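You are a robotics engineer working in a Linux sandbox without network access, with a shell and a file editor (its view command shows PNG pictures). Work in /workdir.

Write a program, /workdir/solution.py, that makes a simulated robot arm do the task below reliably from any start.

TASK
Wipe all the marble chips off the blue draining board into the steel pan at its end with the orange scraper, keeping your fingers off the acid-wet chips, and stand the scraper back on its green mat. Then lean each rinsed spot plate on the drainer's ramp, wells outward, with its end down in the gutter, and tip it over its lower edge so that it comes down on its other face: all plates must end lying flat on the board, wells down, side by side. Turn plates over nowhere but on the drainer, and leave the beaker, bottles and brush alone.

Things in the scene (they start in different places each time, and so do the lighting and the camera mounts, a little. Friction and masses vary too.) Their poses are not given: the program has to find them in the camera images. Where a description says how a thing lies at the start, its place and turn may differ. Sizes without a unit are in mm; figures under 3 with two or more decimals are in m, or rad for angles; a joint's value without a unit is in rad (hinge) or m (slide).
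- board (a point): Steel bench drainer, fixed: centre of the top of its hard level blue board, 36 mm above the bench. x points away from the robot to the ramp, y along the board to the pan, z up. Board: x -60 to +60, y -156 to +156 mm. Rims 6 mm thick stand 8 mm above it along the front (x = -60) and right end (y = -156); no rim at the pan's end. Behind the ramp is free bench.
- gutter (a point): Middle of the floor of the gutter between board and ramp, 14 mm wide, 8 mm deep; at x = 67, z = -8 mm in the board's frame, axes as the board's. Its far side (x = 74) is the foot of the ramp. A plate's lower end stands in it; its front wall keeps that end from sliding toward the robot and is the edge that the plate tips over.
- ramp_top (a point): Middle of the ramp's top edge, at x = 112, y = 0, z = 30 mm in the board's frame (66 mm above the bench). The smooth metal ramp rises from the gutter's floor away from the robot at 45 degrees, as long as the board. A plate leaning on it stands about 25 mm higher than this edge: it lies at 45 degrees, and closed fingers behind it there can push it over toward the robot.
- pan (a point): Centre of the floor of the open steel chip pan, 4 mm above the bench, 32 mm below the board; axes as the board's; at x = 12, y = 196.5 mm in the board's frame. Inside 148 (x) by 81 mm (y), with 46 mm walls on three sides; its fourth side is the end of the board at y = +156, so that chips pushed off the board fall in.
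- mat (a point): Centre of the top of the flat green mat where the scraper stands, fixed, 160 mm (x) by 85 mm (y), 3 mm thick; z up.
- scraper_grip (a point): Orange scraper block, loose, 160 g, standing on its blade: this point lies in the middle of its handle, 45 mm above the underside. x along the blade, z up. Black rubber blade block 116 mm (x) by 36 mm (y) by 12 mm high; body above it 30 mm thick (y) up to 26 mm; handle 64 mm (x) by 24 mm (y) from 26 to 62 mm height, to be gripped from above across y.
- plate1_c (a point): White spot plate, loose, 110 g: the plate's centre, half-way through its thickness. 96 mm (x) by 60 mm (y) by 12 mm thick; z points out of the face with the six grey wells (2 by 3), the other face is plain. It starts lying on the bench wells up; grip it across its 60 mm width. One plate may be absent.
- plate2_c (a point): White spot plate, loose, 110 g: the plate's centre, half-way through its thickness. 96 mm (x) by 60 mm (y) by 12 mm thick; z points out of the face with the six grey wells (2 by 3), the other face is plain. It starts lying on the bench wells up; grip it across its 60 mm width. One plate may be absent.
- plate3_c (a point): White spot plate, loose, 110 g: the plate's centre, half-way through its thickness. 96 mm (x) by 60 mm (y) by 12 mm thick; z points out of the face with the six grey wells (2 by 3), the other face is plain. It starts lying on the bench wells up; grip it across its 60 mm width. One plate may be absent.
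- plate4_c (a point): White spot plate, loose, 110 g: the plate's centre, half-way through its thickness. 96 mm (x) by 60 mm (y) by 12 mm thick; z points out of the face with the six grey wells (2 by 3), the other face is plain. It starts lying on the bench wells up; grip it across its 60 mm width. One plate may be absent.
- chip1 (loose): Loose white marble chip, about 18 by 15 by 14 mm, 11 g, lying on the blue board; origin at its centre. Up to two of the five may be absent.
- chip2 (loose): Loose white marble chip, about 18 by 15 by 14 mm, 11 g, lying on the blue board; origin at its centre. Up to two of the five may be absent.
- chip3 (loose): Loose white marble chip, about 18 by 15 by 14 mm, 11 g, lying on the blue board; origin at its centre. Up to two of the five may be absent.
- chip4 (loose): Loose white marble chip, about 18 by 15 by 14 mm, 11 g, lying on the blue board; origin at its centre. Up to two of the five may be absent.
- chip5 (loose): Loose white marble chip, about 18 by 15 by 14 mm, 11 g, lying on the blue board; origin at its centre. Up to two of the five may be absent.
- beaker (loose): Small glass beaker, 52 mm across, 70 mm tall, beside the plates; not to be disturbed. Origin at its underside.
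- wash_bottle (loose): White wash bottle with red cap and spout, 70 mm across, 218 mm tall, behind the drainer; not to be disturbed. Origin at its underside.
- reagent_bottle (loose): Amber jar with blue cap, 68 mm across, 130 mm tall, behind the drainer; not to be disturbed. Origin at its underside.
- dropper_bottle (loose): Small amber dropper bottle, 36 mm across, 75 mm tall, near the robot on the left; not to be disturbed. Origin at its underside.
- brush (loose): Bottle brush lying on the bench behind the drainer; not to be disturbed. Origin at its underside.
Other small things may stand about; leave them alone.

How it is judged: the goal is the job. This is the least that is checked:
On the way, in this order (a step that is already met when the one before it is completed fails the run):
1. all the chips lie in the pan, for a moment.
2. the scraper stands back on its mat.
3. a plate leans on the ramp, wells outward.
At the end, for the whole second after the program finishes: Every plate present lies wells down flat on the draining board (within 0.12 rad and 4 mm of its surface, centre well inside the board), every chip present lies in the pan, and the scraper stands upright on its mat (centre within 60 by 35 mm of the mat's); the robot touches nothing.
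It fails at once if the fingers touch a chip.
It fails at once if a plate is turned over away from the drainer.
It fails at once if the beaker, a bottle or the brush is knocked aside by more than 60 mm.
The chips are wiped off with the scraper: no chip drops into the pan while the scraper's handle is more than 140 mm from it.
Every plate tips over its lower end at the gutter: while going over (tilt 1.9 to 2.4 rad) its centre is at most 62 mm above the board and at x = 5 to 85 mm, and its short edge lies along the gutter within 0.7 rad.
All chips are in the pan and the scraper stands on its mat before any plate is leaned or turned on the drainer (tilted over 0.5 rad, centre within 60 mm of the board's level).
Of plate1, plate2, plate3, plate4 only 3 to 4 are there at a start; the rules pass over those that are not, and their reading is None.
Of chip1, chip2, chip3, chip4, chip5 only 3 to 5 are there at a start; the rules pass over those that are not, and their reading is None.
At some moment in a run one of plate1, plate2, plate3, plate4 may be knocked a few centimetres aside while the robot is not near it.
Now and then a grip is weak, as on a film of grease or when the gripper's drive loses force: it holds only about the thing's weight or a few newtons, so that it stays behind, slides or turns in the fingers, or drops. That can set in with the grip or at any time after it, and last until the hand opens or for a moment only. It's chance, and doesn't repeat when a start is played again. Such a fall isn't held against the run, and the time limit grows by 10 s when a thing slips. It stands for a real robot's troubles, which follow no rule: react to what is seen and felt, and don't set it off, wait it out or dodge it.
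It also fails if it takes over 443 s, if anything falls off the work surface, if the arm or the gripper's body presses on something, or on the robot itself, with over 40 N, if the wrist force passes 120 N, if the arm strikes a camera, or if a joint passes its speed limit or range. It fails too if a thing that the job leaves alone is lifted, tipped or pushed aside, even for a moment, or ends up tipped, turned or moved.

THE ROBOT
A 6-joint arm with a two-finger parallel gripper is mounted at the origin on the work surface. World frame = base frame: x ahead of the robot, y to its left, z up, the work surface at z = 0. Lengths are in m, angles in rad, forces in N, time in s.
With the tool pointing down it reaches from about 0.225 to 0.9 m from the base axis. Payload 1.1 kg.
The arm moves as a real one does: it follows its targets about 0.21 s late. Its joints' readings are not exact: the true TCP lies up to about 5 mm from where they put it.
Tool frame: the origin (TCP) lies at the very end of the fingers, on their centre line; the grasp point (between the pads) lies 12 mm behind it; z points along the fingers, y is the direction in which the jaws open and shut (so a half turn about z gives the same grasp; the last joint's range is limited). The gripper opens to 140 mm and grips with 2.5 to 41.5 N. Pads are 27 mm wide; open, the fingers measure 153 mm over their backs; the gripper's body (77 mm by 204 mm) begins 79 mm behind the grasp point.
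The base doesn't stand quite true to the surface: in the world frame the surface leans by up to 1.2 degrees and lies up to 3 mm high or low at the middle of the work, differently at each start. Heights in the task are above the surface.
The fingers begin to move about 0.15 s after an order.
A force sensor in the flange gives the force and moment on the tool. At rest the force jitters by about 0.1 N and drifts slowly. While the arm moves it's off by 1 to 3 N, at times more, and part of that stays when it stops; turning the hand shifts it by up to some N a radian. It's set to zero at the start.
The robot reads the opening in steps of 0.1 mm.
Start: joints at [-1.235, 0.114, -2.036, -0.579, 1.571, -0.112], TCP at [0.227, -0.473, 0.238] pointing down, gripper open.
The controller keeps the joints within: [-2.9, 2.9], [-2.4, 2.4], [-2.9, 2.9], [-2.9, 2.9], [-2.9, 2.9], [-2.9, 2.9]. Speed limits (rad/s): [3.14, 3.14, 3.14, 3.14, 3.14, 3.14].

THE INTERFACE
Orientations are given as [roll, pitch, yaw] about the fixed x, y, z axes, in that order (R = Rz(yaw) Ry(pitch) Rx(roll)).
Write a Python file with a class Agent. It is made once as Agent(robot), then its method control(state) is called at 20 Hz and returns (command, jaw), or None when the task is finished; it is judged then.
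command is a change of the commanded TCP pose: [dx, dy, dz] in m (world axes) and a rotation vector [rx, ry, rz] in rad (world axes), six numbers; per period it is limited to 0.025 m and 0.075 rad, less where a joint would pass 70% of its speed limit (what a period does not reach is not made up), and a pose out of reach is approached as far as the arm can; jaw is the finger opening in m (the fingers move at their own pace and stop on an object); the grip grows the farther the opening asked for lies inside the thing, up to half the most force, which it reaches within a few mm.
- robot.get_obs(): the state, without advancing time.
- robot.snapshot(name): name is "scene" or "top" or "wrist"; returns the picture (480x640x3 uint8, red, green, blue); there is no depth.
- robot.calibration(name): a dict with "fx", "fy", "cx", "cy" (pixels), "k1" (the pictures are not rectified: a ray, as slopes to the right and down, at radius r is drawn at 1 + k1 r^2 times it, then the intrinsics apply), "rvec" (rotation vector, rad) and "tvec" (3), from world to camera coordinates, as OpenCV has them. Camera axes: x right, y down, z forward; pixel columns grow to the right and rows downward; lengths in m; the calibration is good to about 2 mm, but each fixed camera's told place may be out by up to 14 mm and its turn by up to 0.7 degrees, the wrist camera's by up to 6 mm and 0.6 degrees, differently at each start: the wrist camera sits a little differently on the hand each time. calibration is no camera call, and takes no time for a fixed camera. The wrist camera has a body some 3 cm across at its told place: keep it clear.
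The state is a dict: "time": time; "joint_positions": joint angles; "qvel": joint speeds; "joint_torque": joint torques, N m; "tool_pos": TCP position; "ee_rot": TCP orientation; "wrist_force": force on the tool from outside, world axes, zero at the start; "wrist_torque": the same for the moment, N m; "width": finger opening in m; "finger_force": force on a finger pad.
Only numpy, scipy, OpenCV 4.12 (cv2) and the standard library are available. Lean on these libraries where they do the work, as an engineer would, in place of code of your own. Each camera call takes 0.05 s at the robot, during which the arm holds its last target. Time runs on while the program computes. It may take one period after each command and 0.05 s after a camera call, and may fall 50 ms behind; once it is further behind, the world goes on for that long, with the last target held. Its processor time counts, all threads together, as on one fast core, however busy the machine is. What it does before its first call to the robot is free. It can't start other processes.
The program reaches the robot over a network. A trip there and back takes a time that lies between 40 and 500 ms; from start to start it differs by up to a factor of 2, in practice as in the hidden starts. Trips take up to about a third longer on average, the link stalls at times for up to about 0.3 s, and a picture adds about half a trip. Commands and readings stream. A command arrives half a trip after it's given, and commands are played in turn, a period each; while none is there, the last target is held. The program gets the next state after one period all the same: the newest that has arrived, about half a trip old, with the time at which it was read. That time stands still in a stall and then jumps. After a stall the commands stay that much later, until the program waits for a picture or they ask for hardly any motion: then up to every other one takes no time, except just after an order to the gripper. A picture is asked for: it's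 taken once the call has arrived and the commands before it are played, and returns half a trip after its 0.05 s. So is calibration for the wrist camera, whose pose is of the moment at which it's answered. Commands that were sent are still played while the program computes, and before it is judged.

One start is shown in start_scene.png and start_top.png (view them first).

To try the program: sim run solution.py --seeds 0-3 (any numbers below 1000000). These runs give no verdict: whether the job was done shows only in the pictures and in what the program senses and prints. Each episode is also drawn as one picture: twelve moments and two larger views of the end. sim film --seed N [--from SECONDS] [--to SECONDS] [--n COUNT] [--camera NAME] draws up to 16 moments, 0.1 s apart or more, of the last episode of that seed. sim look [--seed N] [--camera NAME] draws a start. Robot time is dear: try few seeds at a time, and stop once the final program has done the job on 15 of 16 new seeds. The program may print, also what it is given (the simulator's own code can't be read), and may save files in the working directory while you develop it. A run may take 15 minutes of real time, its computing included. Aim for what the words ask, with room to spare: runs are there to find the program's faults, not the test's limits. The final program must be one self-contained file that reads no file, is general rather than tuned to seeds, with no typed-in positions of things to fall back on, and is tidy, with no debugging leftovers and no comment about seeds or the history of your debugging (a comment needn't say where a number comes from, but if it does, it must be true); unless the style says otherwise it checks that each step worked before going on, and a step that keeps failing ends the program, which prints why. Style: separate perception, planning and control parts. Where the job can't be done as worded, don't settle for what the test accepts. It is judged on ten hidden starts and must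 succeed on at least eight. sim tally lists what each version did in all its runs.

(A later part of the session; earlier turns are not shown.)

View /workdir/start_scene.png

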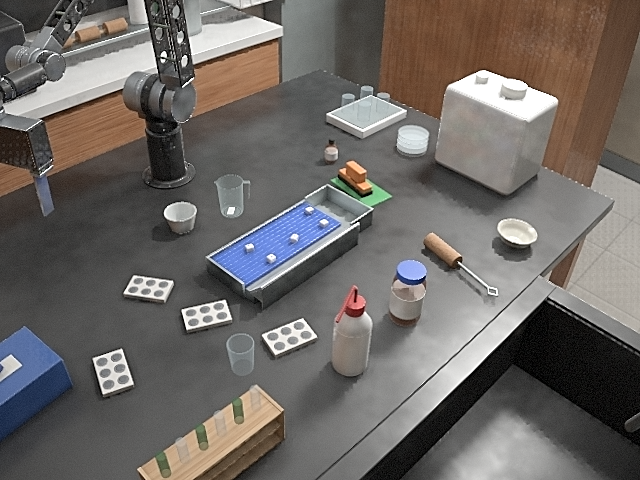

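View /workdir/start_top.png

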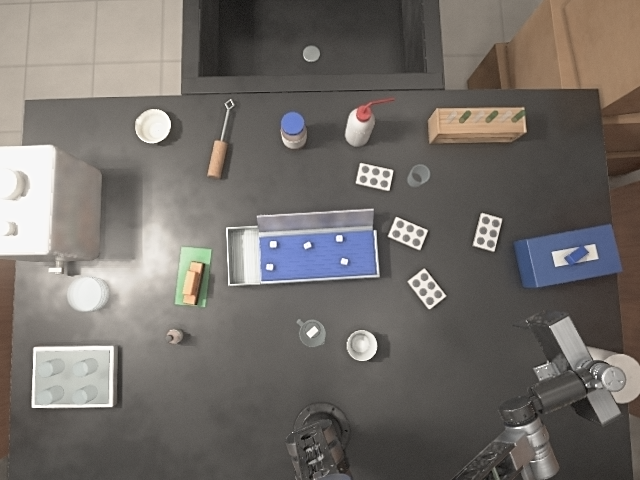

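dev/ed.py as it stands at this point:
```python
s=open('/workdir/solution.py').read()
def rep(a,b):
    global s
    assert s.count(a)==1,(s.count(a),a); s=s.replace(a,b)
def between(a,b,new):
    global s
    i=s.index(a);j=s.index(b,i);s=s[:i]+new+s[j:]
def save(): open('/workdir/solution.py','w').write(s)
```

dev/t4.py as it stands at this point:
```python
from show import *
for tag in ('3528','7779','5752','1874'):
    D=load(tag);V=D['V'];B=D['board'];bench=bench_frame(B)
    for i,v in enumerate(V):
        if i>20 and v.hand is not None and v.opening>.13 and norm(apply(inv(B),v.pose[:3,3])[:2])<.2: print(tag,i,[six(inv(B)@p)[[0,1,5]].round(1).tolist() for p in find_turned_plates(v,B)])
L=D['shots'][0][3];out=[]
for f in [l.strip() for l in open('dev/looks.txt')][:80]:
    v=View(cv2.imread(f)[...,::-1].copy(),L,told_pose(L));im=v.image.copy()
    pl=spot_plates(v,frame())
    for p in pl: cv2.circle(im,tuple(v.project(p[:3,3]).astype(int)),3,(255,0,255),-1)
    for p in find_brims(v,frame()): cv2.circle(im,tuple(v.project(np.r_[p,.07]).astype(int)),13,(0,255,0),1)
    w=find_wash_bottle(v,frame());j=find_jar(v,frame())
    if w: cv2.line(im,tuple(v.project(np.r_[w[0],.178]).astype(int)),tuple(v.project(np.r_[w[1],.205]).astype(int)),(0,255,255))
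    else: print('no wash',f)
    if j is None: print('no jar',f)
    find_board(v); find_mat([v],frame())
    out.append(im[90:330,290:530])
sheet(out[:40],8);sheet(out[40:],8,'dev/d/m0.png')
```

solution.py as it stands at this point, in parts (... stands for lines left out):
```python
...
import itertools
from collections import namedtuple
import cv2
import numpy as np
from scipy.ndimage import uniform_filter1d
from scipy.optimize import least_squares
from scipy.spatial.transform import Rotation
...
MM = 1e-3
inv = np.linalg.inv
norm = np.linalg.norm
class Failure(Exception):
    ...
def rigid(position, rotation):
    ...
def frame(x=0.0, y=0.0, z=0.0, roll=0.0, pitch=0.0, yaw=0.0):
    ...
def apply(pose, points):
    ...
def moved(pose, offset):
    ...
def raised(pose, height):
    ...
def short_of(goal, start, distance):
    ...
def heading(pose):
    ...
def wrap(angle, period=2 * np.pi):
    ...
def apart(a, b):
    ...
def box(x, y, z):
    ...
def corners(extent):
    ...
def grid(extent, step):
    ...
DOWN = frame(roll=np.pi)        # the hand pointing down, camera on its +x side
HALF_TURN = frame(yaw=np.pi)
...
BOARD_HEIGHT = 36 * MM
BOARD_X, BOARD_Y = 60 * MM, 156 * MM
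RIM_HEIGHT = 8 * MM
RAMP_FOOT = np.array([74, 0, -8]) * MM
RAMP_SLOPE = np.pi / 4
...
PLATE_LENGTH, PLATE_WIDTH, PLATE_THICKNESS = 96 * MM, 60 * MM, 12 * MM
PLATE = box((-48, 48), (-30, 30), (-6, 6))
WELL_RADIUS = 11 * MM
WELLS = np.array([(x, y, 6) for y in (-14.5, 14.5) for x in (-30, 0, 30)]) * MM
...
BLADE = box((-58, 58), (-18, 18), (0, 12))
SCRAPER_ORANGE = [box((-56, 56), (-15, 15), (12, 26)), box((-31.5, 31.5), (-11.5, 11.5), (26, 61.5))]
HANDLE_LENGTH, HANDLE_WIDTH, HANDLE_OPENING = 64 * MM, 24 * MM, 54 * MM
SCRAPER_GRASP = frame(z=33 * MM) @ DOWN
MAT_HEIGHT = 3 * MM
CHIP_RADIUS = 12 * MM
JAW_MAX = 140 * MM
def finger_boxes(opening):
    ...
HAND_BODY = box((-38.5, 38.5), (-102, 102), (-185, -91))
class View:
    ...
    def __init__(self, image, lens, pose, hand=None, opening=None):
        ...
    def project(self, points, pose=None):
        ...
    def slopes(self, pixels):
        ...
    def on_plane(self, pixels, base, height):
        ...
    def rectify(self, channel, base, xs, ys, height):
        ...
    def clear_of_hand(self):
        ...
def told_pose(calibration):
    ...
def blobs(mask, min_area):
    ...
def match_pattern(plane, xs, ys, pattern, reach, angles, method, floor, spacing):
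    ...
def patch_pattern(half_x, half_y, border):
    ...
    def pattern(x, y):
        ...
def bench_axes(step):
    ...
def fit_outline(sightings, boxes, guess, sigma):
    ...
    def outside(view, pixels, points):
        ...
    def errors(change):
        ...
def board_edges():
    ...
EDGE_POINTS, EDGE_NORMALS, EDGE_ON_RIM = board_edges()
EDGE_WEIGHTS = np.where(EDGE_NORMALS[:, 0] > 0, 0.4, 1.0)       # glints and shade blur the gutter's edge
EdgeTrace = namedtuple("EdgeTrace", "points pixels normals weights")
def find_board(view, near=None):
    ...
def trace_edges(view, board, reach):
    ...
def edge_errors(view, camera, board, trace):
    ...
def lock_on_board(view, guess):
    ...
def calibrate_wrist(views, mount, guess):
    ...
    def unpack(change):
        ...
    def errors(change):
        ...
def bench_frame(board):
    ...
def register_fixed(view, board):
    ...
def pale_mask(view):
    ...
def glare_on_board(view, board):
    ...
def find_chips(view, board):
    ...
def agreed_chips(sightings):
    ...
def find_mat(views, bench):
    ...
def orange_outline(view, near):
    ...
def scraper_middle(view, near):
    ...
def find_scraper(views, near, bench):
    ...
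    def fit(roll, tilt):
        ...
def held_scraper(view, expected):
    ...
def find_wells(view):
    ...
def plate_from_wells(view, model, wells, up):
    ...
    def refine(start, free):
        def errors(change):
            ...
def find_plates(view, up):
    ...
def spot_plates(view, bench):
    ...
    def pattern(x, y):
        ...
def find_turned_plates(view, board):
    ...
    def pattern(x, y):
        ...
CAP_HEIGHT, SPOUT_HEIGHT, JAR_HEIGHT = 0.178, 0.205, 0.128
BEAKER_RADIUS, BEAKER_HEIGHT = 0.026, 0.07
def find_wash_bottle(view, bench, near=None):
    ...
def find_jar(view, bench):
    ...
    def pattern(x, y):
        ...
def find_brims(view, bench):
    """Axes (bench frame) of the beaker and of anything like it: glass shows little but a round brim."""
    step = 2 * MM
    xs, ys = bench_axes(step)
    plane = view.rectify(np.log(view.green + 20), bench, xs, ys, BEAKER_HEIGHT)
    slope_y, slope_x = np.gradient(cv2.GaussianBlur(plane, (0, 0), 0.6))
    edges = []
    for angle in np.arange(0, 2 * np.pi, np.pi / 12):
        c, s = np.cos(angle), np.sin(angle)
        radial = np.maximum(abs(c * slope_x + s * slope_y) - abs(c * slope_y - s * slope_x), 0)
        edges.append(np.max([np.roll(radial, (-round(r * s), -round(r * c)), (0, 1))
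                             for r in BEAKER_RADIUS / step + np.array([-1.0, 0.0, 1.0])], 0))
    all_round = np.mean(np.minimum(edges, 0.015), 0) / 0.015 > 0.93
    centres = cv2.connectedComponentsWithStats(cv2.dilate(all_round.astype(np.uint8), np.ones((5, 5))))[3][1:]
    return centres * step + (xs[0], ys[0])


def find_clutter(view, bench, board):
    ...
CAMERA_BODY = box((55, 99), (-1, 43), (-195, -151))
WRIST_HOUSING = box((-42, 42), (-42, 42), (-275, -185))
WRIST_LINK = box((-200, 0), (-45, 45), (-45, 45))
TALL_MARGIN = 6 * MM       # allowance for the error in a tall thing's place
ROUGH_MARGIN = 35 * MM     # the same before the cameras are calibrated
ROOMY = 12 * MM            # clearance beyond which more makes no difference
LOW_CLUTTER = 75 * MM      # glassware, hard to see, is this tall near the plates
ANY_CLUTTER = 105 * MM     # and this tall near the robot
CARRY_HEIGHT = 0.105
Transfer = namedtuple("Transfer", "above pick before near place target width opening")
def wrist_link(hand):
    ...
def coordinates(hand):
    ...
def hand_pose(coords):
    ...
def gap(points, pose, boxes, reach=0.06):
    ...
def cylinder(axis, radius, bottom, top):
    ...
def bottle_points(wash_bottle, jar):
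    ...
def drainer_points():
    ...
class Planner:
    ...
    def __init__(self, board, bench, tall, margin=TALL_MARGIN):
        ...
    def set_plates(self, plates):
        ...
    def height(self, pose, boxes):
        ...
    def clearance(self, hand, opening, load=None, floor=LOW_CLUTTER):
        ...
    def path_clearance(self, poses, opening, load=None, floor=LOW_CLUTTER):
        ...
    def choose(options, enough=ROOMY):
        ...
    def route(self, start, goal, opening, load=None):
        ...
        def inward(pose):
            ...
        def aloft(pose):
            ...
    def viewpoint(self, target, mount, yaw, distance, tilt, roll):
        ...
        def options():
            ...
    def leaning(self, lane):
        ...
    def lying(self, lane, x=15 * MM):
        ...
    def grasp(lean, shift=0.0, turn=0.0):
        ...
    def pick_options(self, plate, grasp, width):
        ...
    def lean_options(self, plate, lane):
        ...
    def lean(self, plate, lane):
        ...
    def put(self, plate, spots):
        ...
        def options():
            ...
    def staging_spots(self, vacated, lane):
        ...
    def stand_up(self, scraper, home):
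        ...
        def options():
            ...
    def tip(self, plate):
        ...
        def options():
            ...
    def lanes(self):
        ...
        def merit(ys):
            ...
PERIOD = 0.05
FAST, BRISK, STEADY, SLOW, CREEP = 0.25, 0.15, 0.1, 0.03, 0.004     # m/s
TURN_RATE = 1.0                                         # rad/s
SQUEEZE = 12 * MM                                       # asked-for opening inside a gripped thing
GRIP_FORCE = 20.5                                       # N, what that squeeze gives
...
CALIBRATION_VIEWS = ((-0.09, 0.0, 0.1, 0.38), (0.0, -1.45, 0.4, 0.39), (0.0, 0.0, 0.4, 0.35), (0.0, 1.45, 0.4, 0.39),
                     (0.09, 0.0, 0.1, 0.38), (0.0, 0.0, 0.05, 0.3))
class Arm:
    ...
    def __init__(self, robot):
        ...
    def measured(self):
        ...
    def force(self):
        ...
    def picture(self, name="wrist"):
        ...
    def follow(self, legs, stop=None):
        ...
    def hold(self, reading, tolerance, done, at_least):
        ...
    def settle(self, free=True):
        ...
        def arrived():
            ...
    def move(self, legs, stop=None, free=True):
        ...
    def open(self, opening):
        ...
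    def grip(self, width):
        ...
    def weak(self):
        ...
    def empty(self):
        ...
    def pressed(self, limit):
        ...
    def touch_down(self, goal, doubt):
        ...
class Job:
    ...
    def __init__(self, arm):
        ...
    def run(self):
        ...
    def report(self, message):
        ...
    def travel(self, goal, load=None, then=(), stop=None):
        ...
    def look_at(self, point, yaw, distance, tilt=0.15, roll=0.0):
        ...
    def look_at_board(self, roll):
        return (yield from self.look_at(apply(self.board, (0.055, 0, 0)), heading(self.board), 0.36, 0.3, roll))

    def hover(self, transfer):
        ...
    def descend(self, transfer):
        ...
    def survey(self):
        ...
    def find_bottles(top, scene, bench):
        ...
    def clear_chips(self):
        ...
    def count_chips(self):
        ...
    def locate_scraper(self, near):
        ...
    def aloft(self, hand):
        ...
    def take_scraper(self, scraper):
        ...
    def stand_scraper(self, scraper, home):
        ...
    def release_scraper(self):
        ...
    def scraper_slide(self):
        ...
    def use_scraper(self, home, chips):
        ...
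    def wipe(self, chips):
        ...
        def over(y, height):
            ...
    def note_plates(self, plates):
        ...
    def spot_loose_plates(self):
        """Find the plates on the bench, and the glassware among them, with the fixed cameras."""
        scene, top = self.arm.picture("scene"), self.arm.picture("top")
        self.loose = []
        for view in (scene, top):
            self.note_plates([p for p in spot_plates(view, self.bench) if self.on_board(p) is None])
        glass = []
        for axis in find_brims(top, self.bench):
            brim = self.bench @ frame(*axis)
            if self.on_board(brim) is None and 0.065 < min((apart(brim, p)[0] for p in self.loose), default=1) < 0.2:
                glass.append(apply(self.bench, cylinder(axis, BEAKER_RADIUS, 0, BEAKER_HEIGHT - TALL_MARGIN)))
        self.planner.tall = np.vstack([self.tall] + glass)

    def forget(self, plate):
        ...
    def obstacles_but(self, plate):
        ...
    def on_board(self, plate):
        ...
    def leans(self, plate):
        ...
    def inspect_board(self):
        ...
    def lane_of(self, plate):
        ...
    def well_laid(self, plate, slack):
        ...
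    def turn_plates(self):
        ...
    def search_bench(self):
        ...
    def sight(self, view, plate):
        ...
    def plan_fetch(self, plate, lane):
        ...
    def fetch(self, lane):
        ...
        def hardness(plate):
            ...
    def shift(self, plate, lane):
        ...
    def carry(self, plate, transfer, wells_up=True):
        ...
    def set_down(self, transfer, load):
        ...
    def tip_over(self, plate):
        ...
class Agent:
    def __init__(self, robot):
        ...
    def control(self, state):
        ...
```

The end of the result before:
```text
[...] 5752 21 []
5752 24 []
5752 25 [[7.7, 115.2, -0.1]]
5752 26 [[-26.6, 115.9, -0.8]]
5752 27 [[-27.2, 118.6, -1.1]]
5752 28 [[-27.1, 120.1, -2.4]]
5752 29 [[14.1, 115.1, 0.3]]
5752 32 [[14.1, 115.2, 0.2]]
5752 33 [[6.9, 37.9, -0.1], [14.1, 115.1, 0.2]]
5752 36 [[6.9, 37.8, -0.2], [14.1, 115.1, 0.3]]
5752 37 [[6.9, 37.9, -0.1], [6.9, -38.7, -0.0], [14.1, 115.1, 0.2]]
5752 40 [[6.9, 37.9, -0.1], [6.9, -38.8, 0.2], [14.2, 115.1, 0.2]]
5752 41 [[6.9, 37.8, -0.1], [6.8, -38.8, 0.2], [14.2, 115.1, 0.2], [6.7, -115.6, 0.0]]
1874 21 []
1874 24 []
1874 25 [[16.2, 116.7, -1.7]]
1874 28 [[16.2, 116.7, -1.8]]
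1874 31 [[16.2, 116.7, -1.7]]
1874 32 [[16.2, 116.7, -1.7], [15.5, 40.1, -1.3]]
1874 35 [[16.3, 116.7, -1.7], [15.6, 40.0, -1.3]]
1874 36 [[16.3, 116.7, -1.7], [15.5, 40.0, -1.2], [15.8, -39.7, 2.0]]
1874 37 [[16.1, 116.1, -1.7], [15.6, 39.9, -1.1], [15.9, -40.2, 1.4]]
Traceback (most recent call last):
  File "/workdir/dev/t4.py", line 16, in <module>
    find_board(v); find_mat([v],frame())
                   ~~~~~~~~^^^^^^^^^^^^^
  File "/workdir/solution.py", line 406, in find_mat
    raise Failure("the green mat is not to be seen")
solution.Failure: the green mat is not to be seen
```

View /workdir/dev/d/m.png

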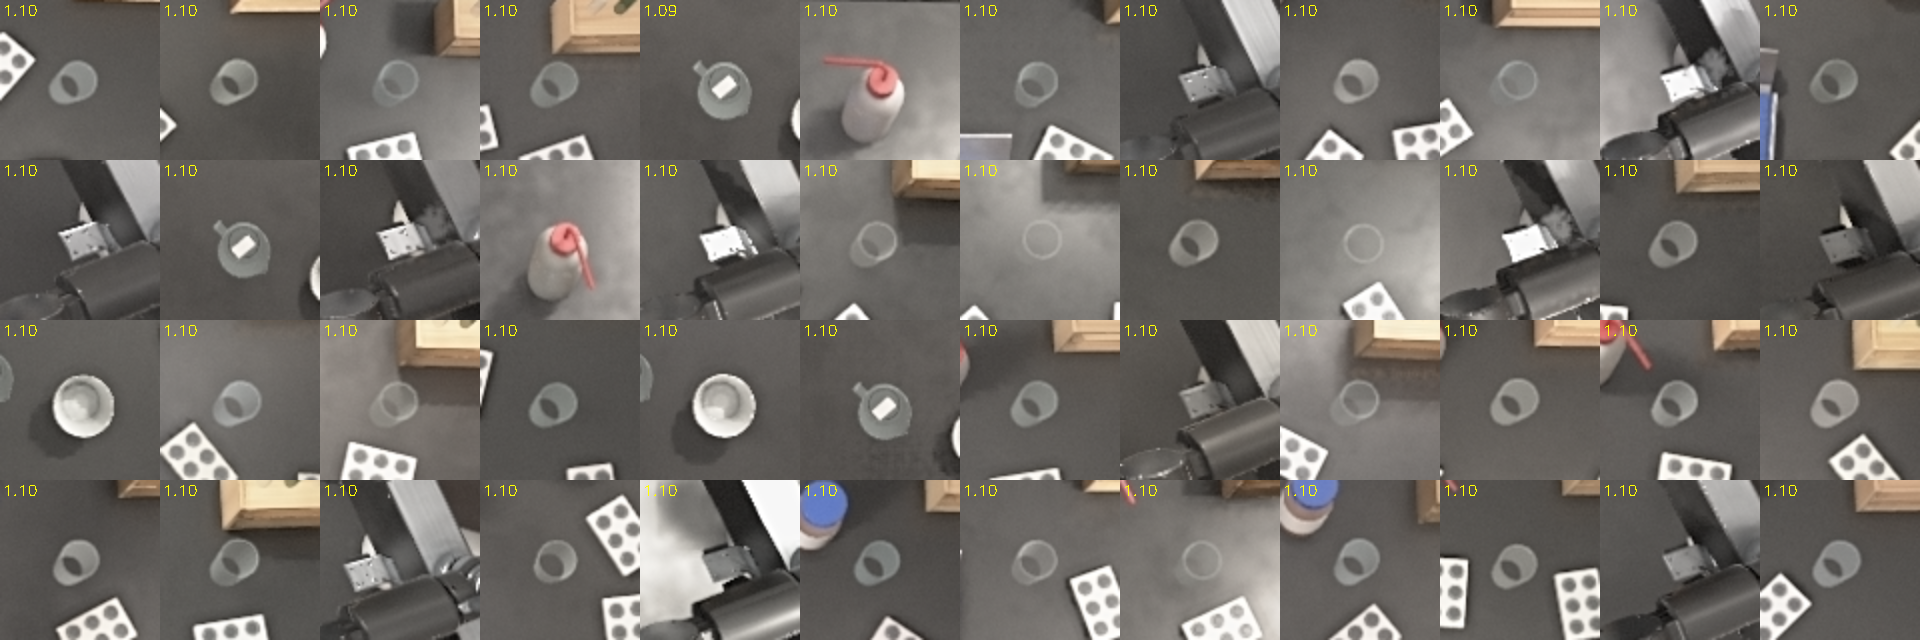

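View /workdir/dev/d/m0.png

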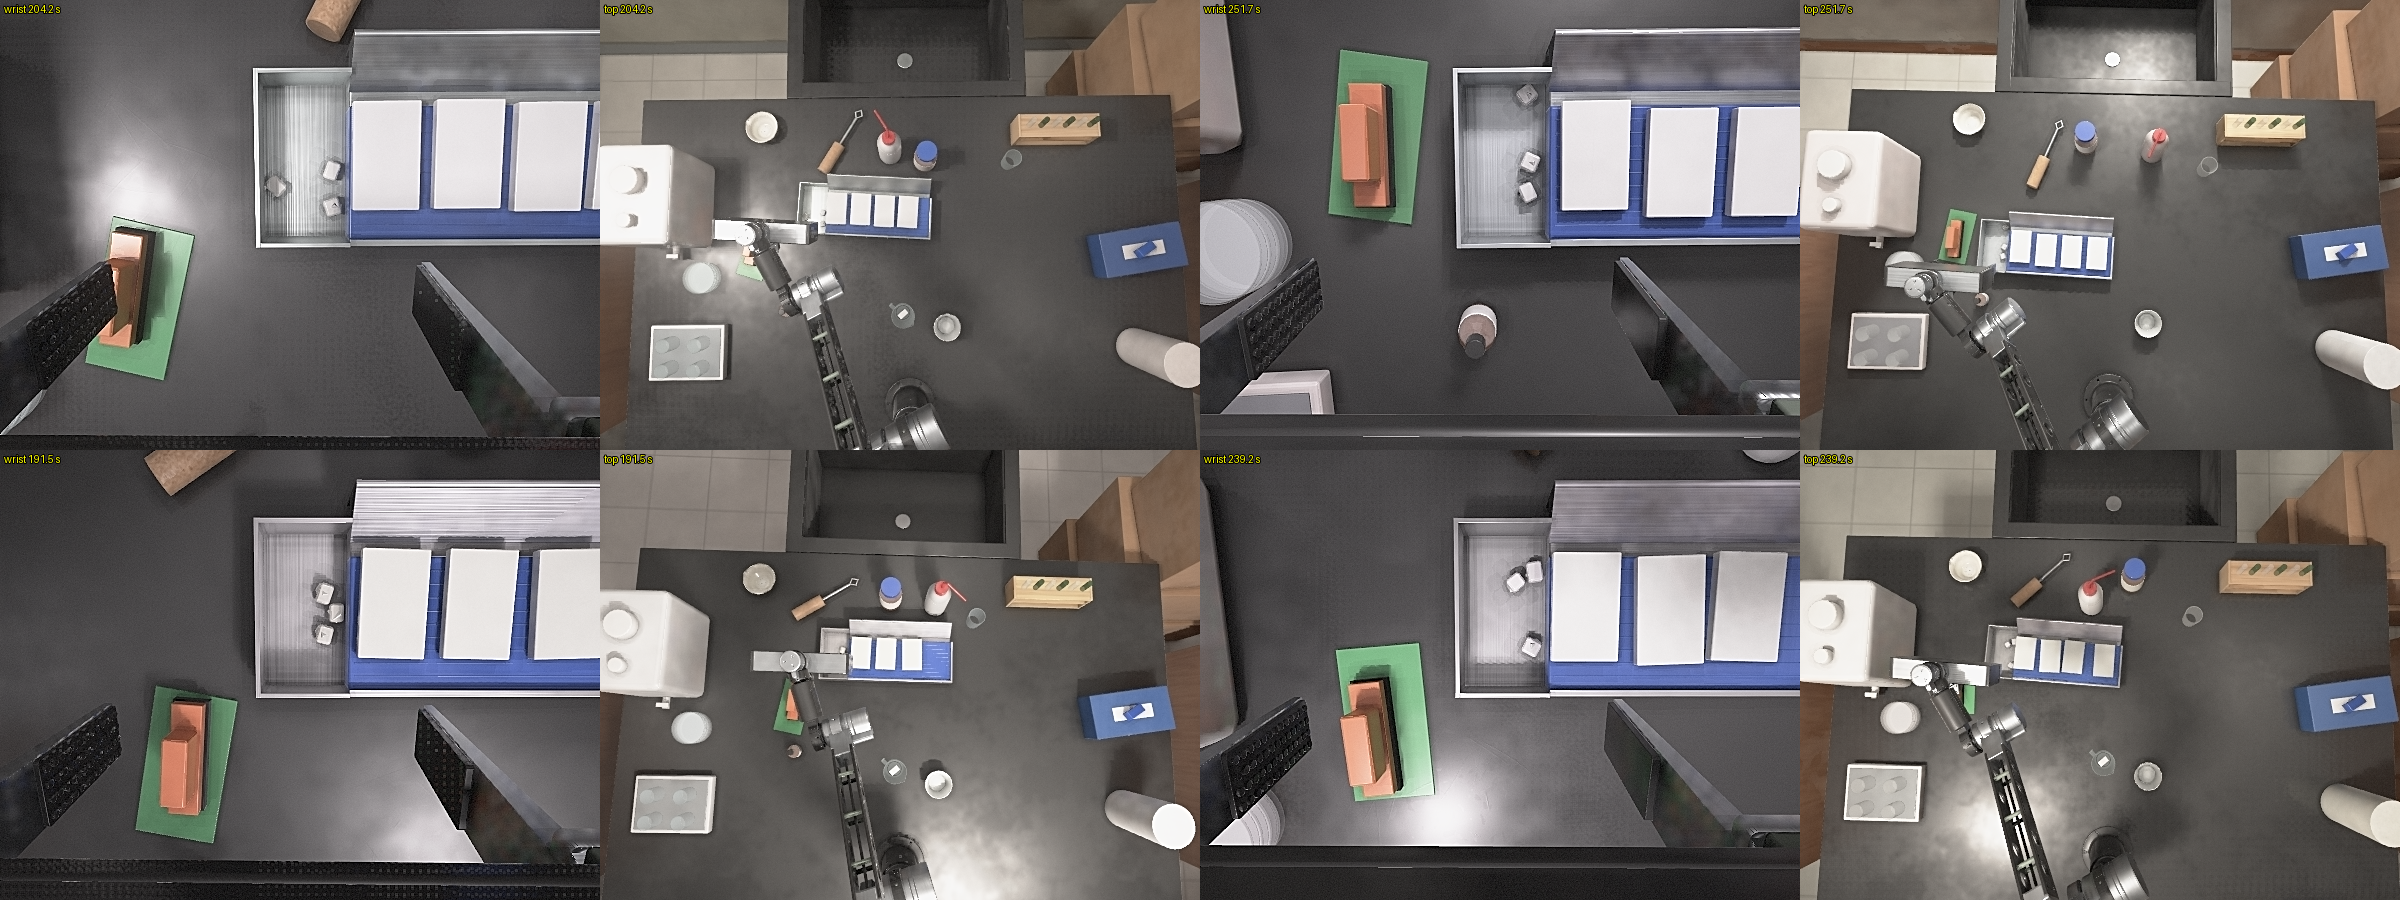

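```bash
cd /workdir; sed -i 's/apply(self.board, (0.055, 0, 0)), heading(self.board), 0.36, 0.3, roll/apply(self.board, (0.04, 0, 0)), heading(self.board), 0.38, 0.3, roll/' solution.py
sed -i 's/    find_board(v); find_mat(\[v\],frame())/    find_board(v)/; s/^for tag in (.*/for tag in ("1874",):/' dev/t4.py; python3 dev/t4.py | grep -v ^1874
```

View /workdir/dev/d/m.png

View /workdir/dev/d/m0.png

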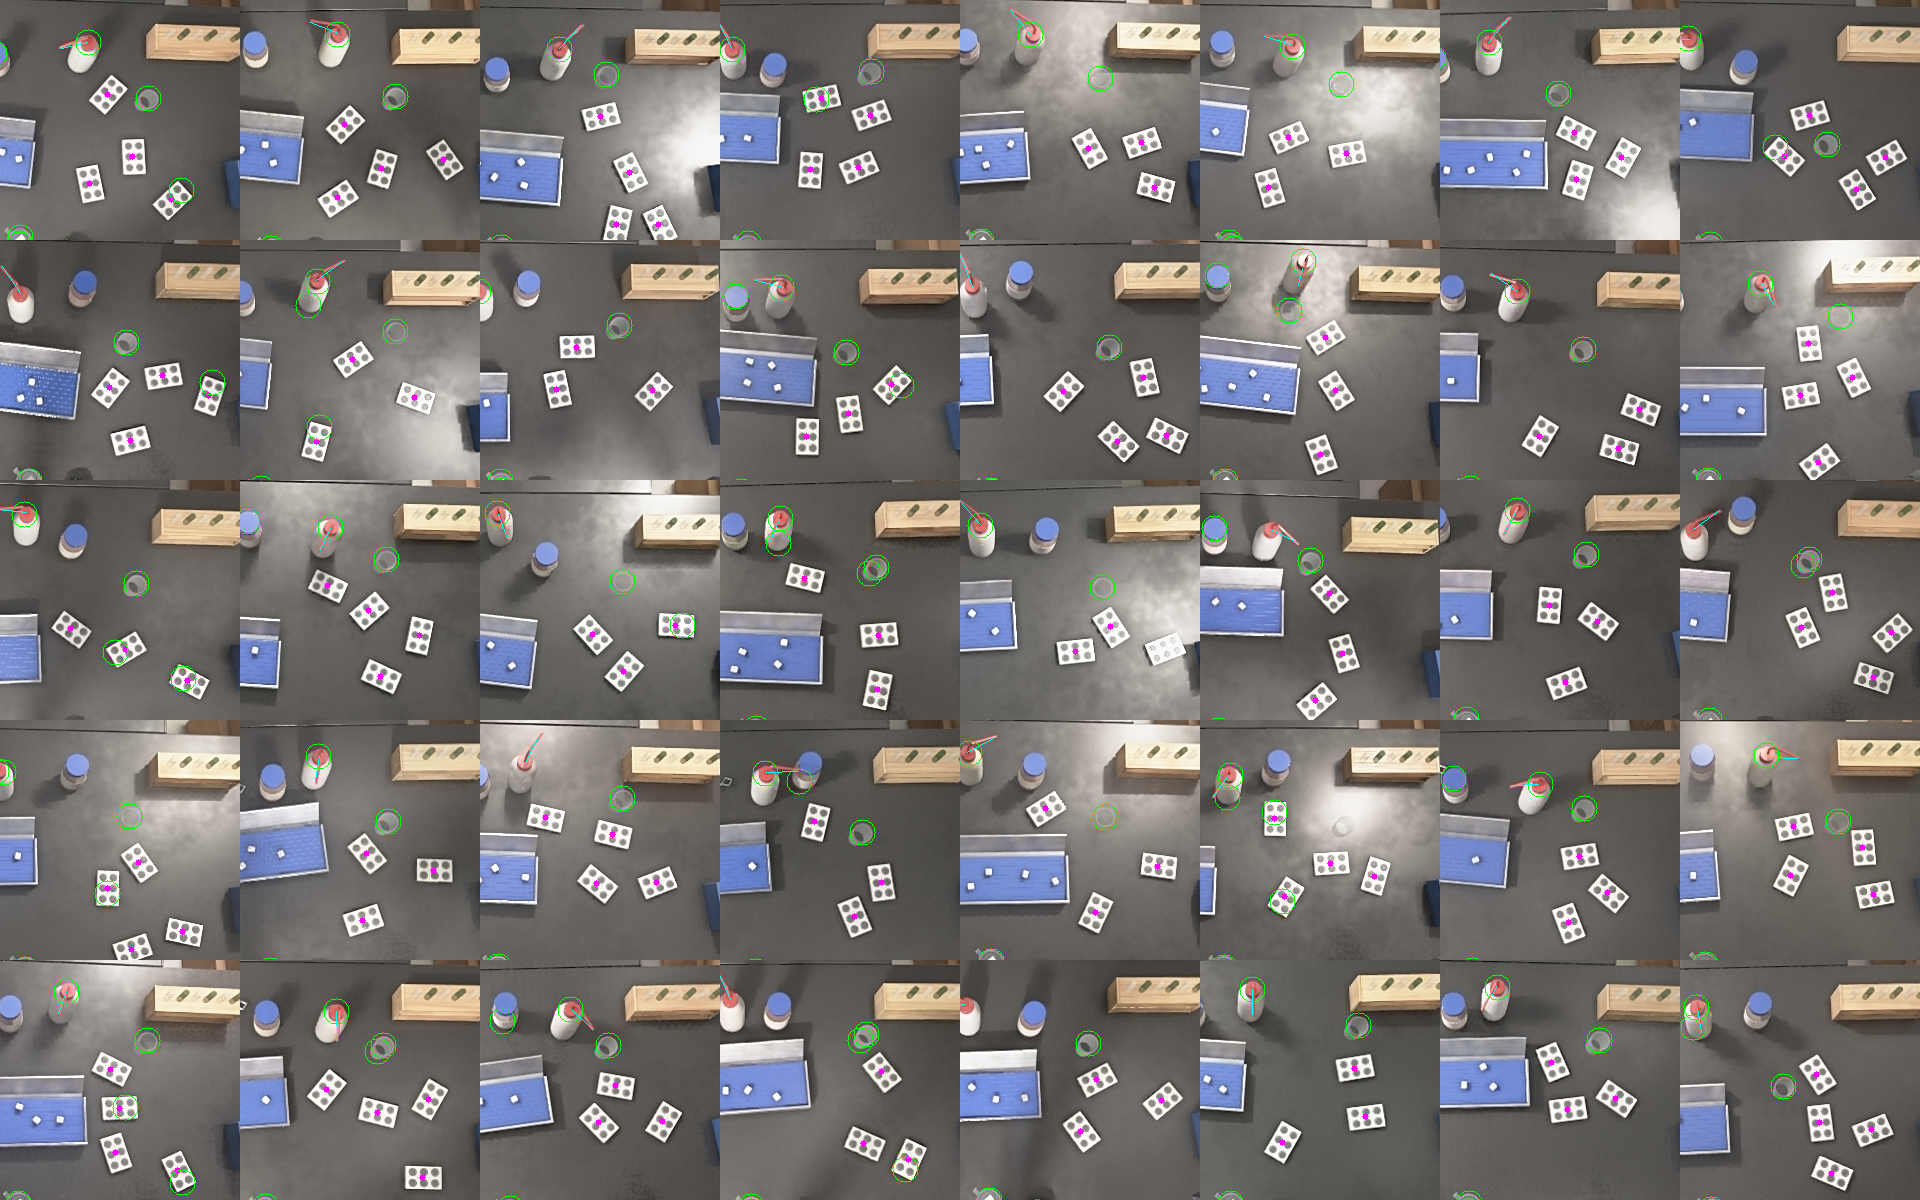

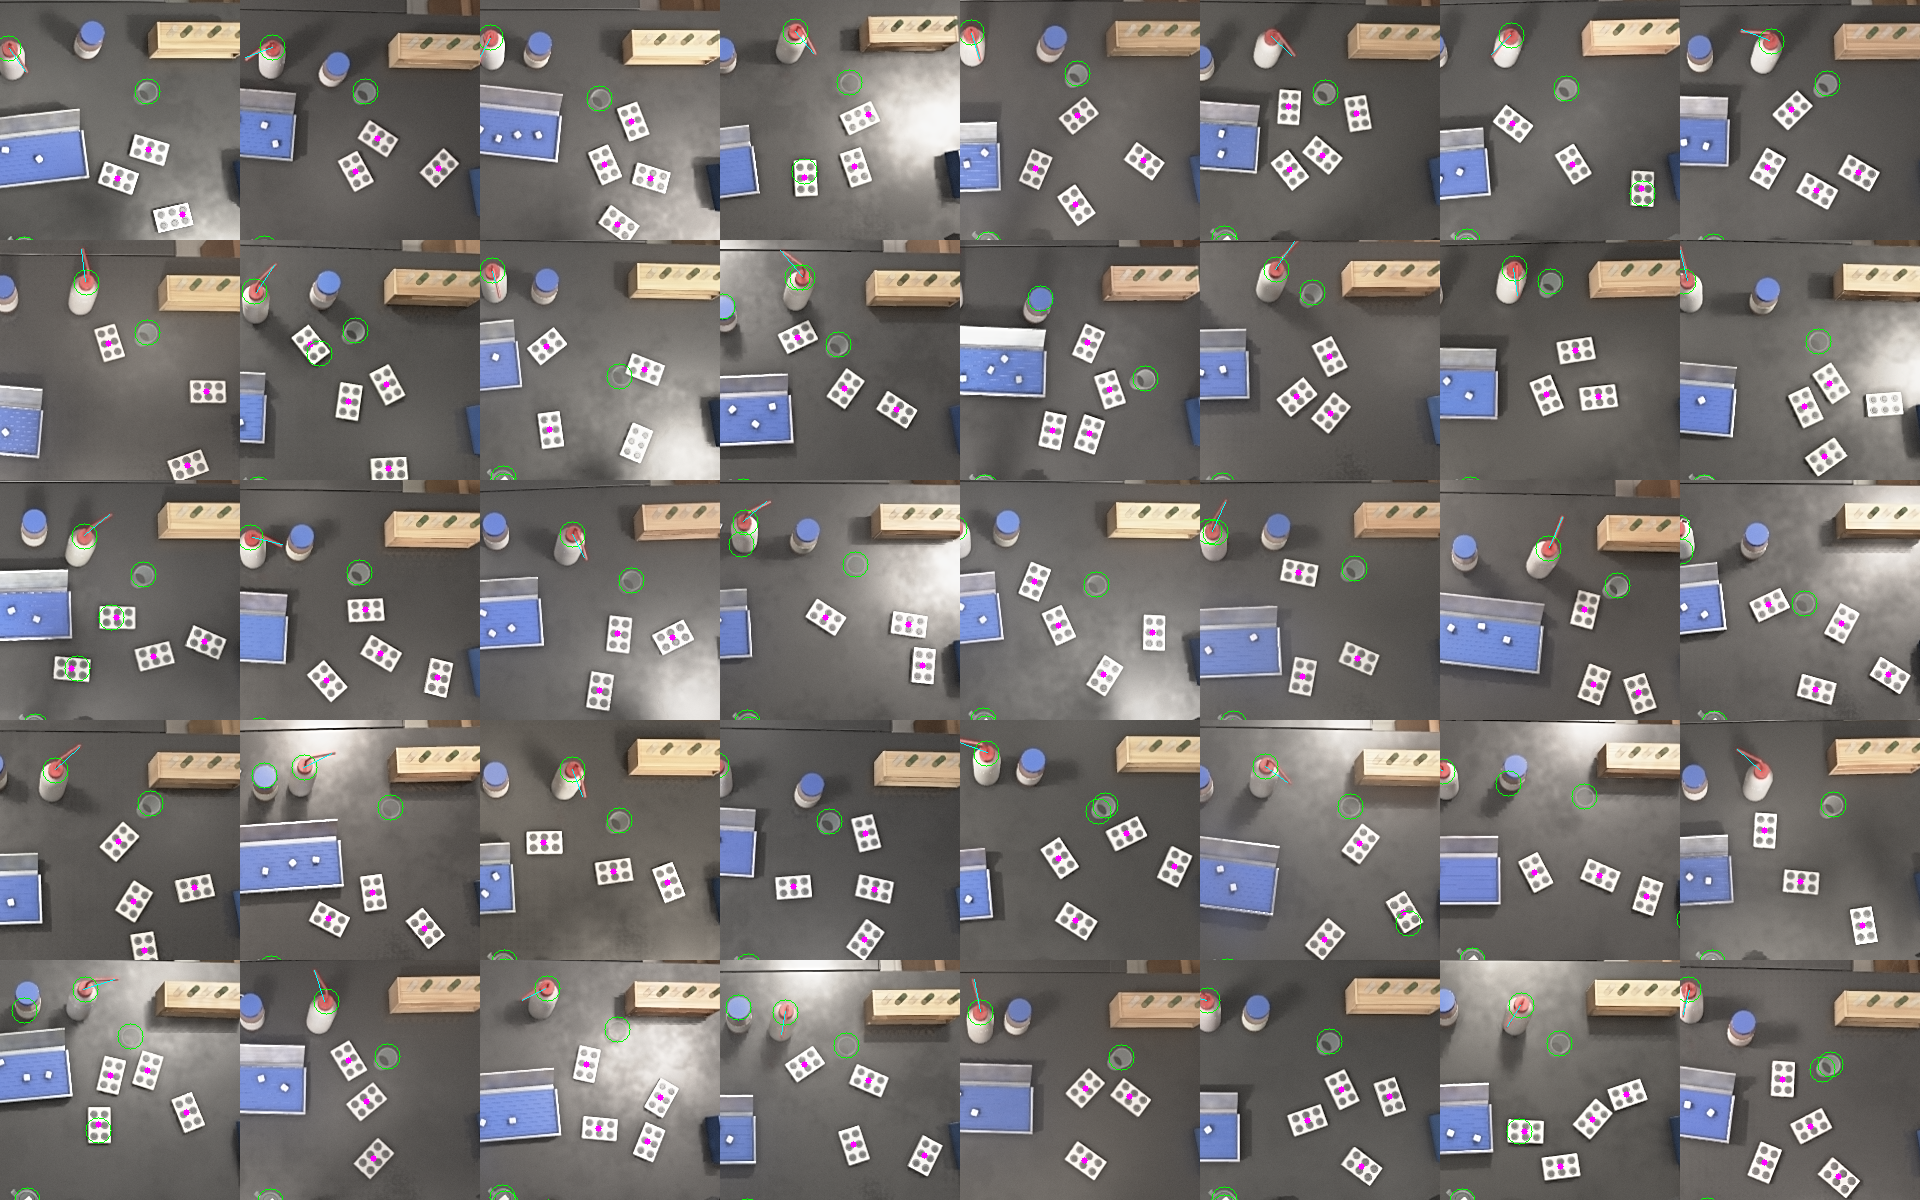

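```bash
cd /workdir/dev; python3 - <<'E'
from ed import *
rep('''    return centres * step + (xs[0], ys[0])
''','''    # A beaker's foot can show as a second circle, nearer the spot under the camera.
    below = (inv(bench) @ view.pose)[:2, 3]
    brims = []
    for centre in sorted(centres * step + (xs[0], ys[0]), key=lambda c: -norm(c - below)):
        if all(norm(centre - other) > 1.5 * BEAKER_RADIUS for other in brims):
            brims.append(centre)
    return brims
''')
rep('''            if self.on_board(brim) is None and 0.065 < min((apart(brim, p)[0] for p in self.loose), default=1) < 0.2:
''','''            known = self.on_board(brim) is not None or norm(self.tall - brim[:3, 3], axis=1).min() < BEAKER_RADIUS
            if not known and 0.065 < min((apart(brim, p)[0] for p in self.loose), default=1) < 0.2:
''')
save()
E
cat > drop.tmpl <<'E'

_A2=Agent
class Agent(_A2):
    todo=DROPS; left=0
    def control(s,st):
        c=super().control(st)
        if c is None or s.job.board is None: return c
        p=(inv(s.job.board)@s.arm.pose)[:3,3]*1000
        if s.todo and s.left==0 and abs(s.arm.jaw-s.todo[0][0])<1e-6 and s.todo[0][1](p,s.arm.pose):
            s.todo=s.todo[1:]; s.left=7; print('   FORCED DROP %.1f'%st['time'],p)
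        if s.left: s.left-=1; return c[0],s.arm.jaw+.018
        return c
E
mk(){ python3 - "$1" "$2" <<'E'
import sys; open(sys.argv[1],'w').write(open('drop.tmpl').read().replace('DROPS',sys.argv[2]))
E
}
mk f1.py "[(.012,lambda p,H:p[1]<10),(.048,lambda p,H:p[2]>60 and p[1]>-170)]"
mk f2.py "[(.012,lambda p,H:p[1]<255),(.048,lambda p,H:H[0,2]>.2 and p[1]>-130)]"
mk f3.py "[(.012,lambda p,H:p[1]<205),(.048,lambda p,H:p[2]>60 and p[1]>-300)]"
cd ..; for i in 1 2 3; do cat solution.py dev/tail.py dev/f$i.py > dev/dbg$i.py; done
(sim run dev/dbg1.py --seeds 14 > dev/o1.txt 2>&1 & sim run dev/dbg2.py --seeds 21 > dev/o2.txt 2>&1 & sim run dev/dbg3.py --seeds 10 > dev/o3.txt 2>&1 & wait); cat dev/o[123].txt | sed 's/array//g'
```

```text
seed 14: ran (65.63 s, 1.12 s of it while the program computed)
  peaks (forces smoothed over 0.04 s; joint_speed as a share of its limit): {'wrist_N': 37.16, 'joint_speed': 0.47}
  printed:
       23.7 #8 board [486.2  56.9  33.1  -0.5   0.    4.8] mount [-2.6 -6.7  0.8 -0.5  0.2  0.3] lanes [(116, True), (40, True), (-36, True), (-112, True)]
       32.1 #11 chips [([18., 20.]), ([ 25., -29.]), ([ -0., 113.]), ([-19., -46.]), ([  32., -116.])] rolls [0.0, 0.33, -0.33]
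       38.1 #13 scraper [416.2 445.1   5.6   0.    0.    1.2]
       42.5 #13 grip 24.0 F 20.6 at [416.2 445.1  38.6   0.1   0.    1.1]
      42.5 s  wiping 5 chips
       FORCED DROP 44.8 [ 6.  -1.1 61. ]
      46.9 s  the scraper has slipped out
      64.2 s  stopping: the scraper is not to be found
    tag 6712
seed 14 drawn, picture: /workdir/pics/film_14_14.png
1 run
seed 21: ran (65.58 s, 2.6 s of it while the program computed)
  peaks (forces smoothed over 0.04 s; joint_speed as a share of its limit): {'wrist_N': 2.47, 'joint_speed': 0.46}
  printed:
       24.5 #8 board [573.7 -24.3  35.4  -0.6   1.3  -5.9] mount [-0.2 -1.9  1.6 -0.4 -0.3  0.3] lanes [(108, True), (32, True), (-44, True), (-120, True)]
       34.1 #11 chips [([-23., -60.]), ([42., 20.]), ([ 36., -40.]), ([-17.,  22.])] rolls [0.0, -0.33, 0.33]
       40.8 #13 scraper [408.1 392.9   3.9   0.    0.  -11.2]
       45.2 #13 grip 23.9 F 20.7 at [408.1 392.9  36.9   0.    0.  -11.2]
      45.2 s  wiping 4 chips
       FORCED DROP 46.8 [-56.4 250.4  84.7]
      49.2 s  the scraper has slipped out
      63.8 s  stopping: the scraper is not to be found
    tag 2072
seed 21 drawn, picture: /workdir/pics/film_12_21.png
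1 run
seed 10: ran (249.46 s, 4.79 s of it while the program computed)
  peaks (forces smoothed over 0.04 s; joint_speed as a share of its limit): {'wrist_N': 2.49, 'joint_speed': 0.55}
  printed:
       26.3 #8 board [484.4 147.4  38.1   0.2   0.9  -5.2] mount [ 2.9 -4.9 -4.6 -0.2  0.2  0.7] lanes [(116, True), (40, True), (-36, True), (-112, True)]
       35.5 #11 chips [([ 24., -75.]), ([-23., 129.]), ([  10., -122.]), ([27., 86.]), ([-0.,  5.])] rolls [0.0, 0.33, -0.33]
       42.1 #13 scraper [413.5 515.1   2.9   0.    0.    9.2]
       46.4 #13 grip 23.9 F 20.7 at [413.4 515.2  35.8   0.    0.    9.2]
      46.4 s  wiping 5 chips
       FORCED DROP 47.8 [ -5.8 204.6  83.7]
      50.2 s  the scraper has slipped out
       58.8 #15 scraper [512.4 346.9   3.5   0.    0.   -8. ]
       67.2 #18 chips [([  10., -122.]), ([-23., 129.]), ([ 24., -75.]), ([27., 86.]), ([-0.,  5.])] rolls [0.0, -0.33, 0.33]
       71.1 #18 grip 23.9 F 20.6 at [512.3 347.   36.5   0.    0.   -8. ]
      71.1 s  wiping 5 chips
       slide 1.4
       80.1 #19 touch [   6.2 -156.6   36.8]
       88.5 #19 touch [   6.5 -133.9   28.3]
       slide 5.3
       106.8 #20 touch [-102.9  360.    -4.8]
       115.1 #22 scraper [413.9 515.1   3.3   0.    0.    8.8]
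       119.8 #25 chips [] rolls [0.0, -0.33, 0.33]
     119.8 s  the chips are in the pan and the scraper is on its mat
     119.8 s  4 plates on the bench
       121.3 #26 loose [] turned []
       128.7 #27 grip 59.8 F 20.7 at [ 461.1 -182.3    5.3    0.    14.9   12.1]
       FORCED DROP 129.7 [   6.5 -295.2   68.9]
     132.2 s  a plate has slipped
       140.1 #29 loose [] turned []
       147.2 #30 grip 59.8 F 20.7 at [ 466.3 -136.1    5.5   -0.    14.9    9.7]
       159.9 #32 loose [([ 99. , 115.8,  27.3,  -0. , -39.5,  -0.1])] turned []
     159.9 s  tipping a plate
       171.2 #33 loose [] turned [([ 24. , 117.3,  -1.8])]
       179.0 #34 grip 59.8 F 20.7 at [ 496.9 -294.4    5.    -0.    14.9    3.2]
       191.9 #36 loose [([ 99.2,  39.2,  27. ,   0.9, -40. ,  -0.3])] turned [([ 24. , 117.6,  -1.7])]
     191.9 s  tipping a plate
       203.4 #37 loose [] turned [([24.1, 39.6, -0.8]), ([ 24. , 117. ,  -1.2])]
       211.6 #38 grip 59.6 F 20.7 at [ 379.2 -402.9    5.9    0.    14.9  -46.3]
       224.8 #40 loose [([ 99.4, -37.4,  26.3,  -0.2, -39.7,  -0. ])] turned [([ 24. , 117.8,  -1.2]), ([24. , 39.6, -1. ])]
     224.8 s  tipping a plate
       236.5 #41 loose [] turned [([23.8, 39.6, -0.7]), ([ 23.7, 117.1,  -0.9]), ([ 25.8, -37. ,   0.3])]
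     247.6 s  stopping: a plate lies where the hand cannot grip it safely
    tag 6711
seed 10 drawn, picture: /workdir/pics/film_13_10.png
1 run
```

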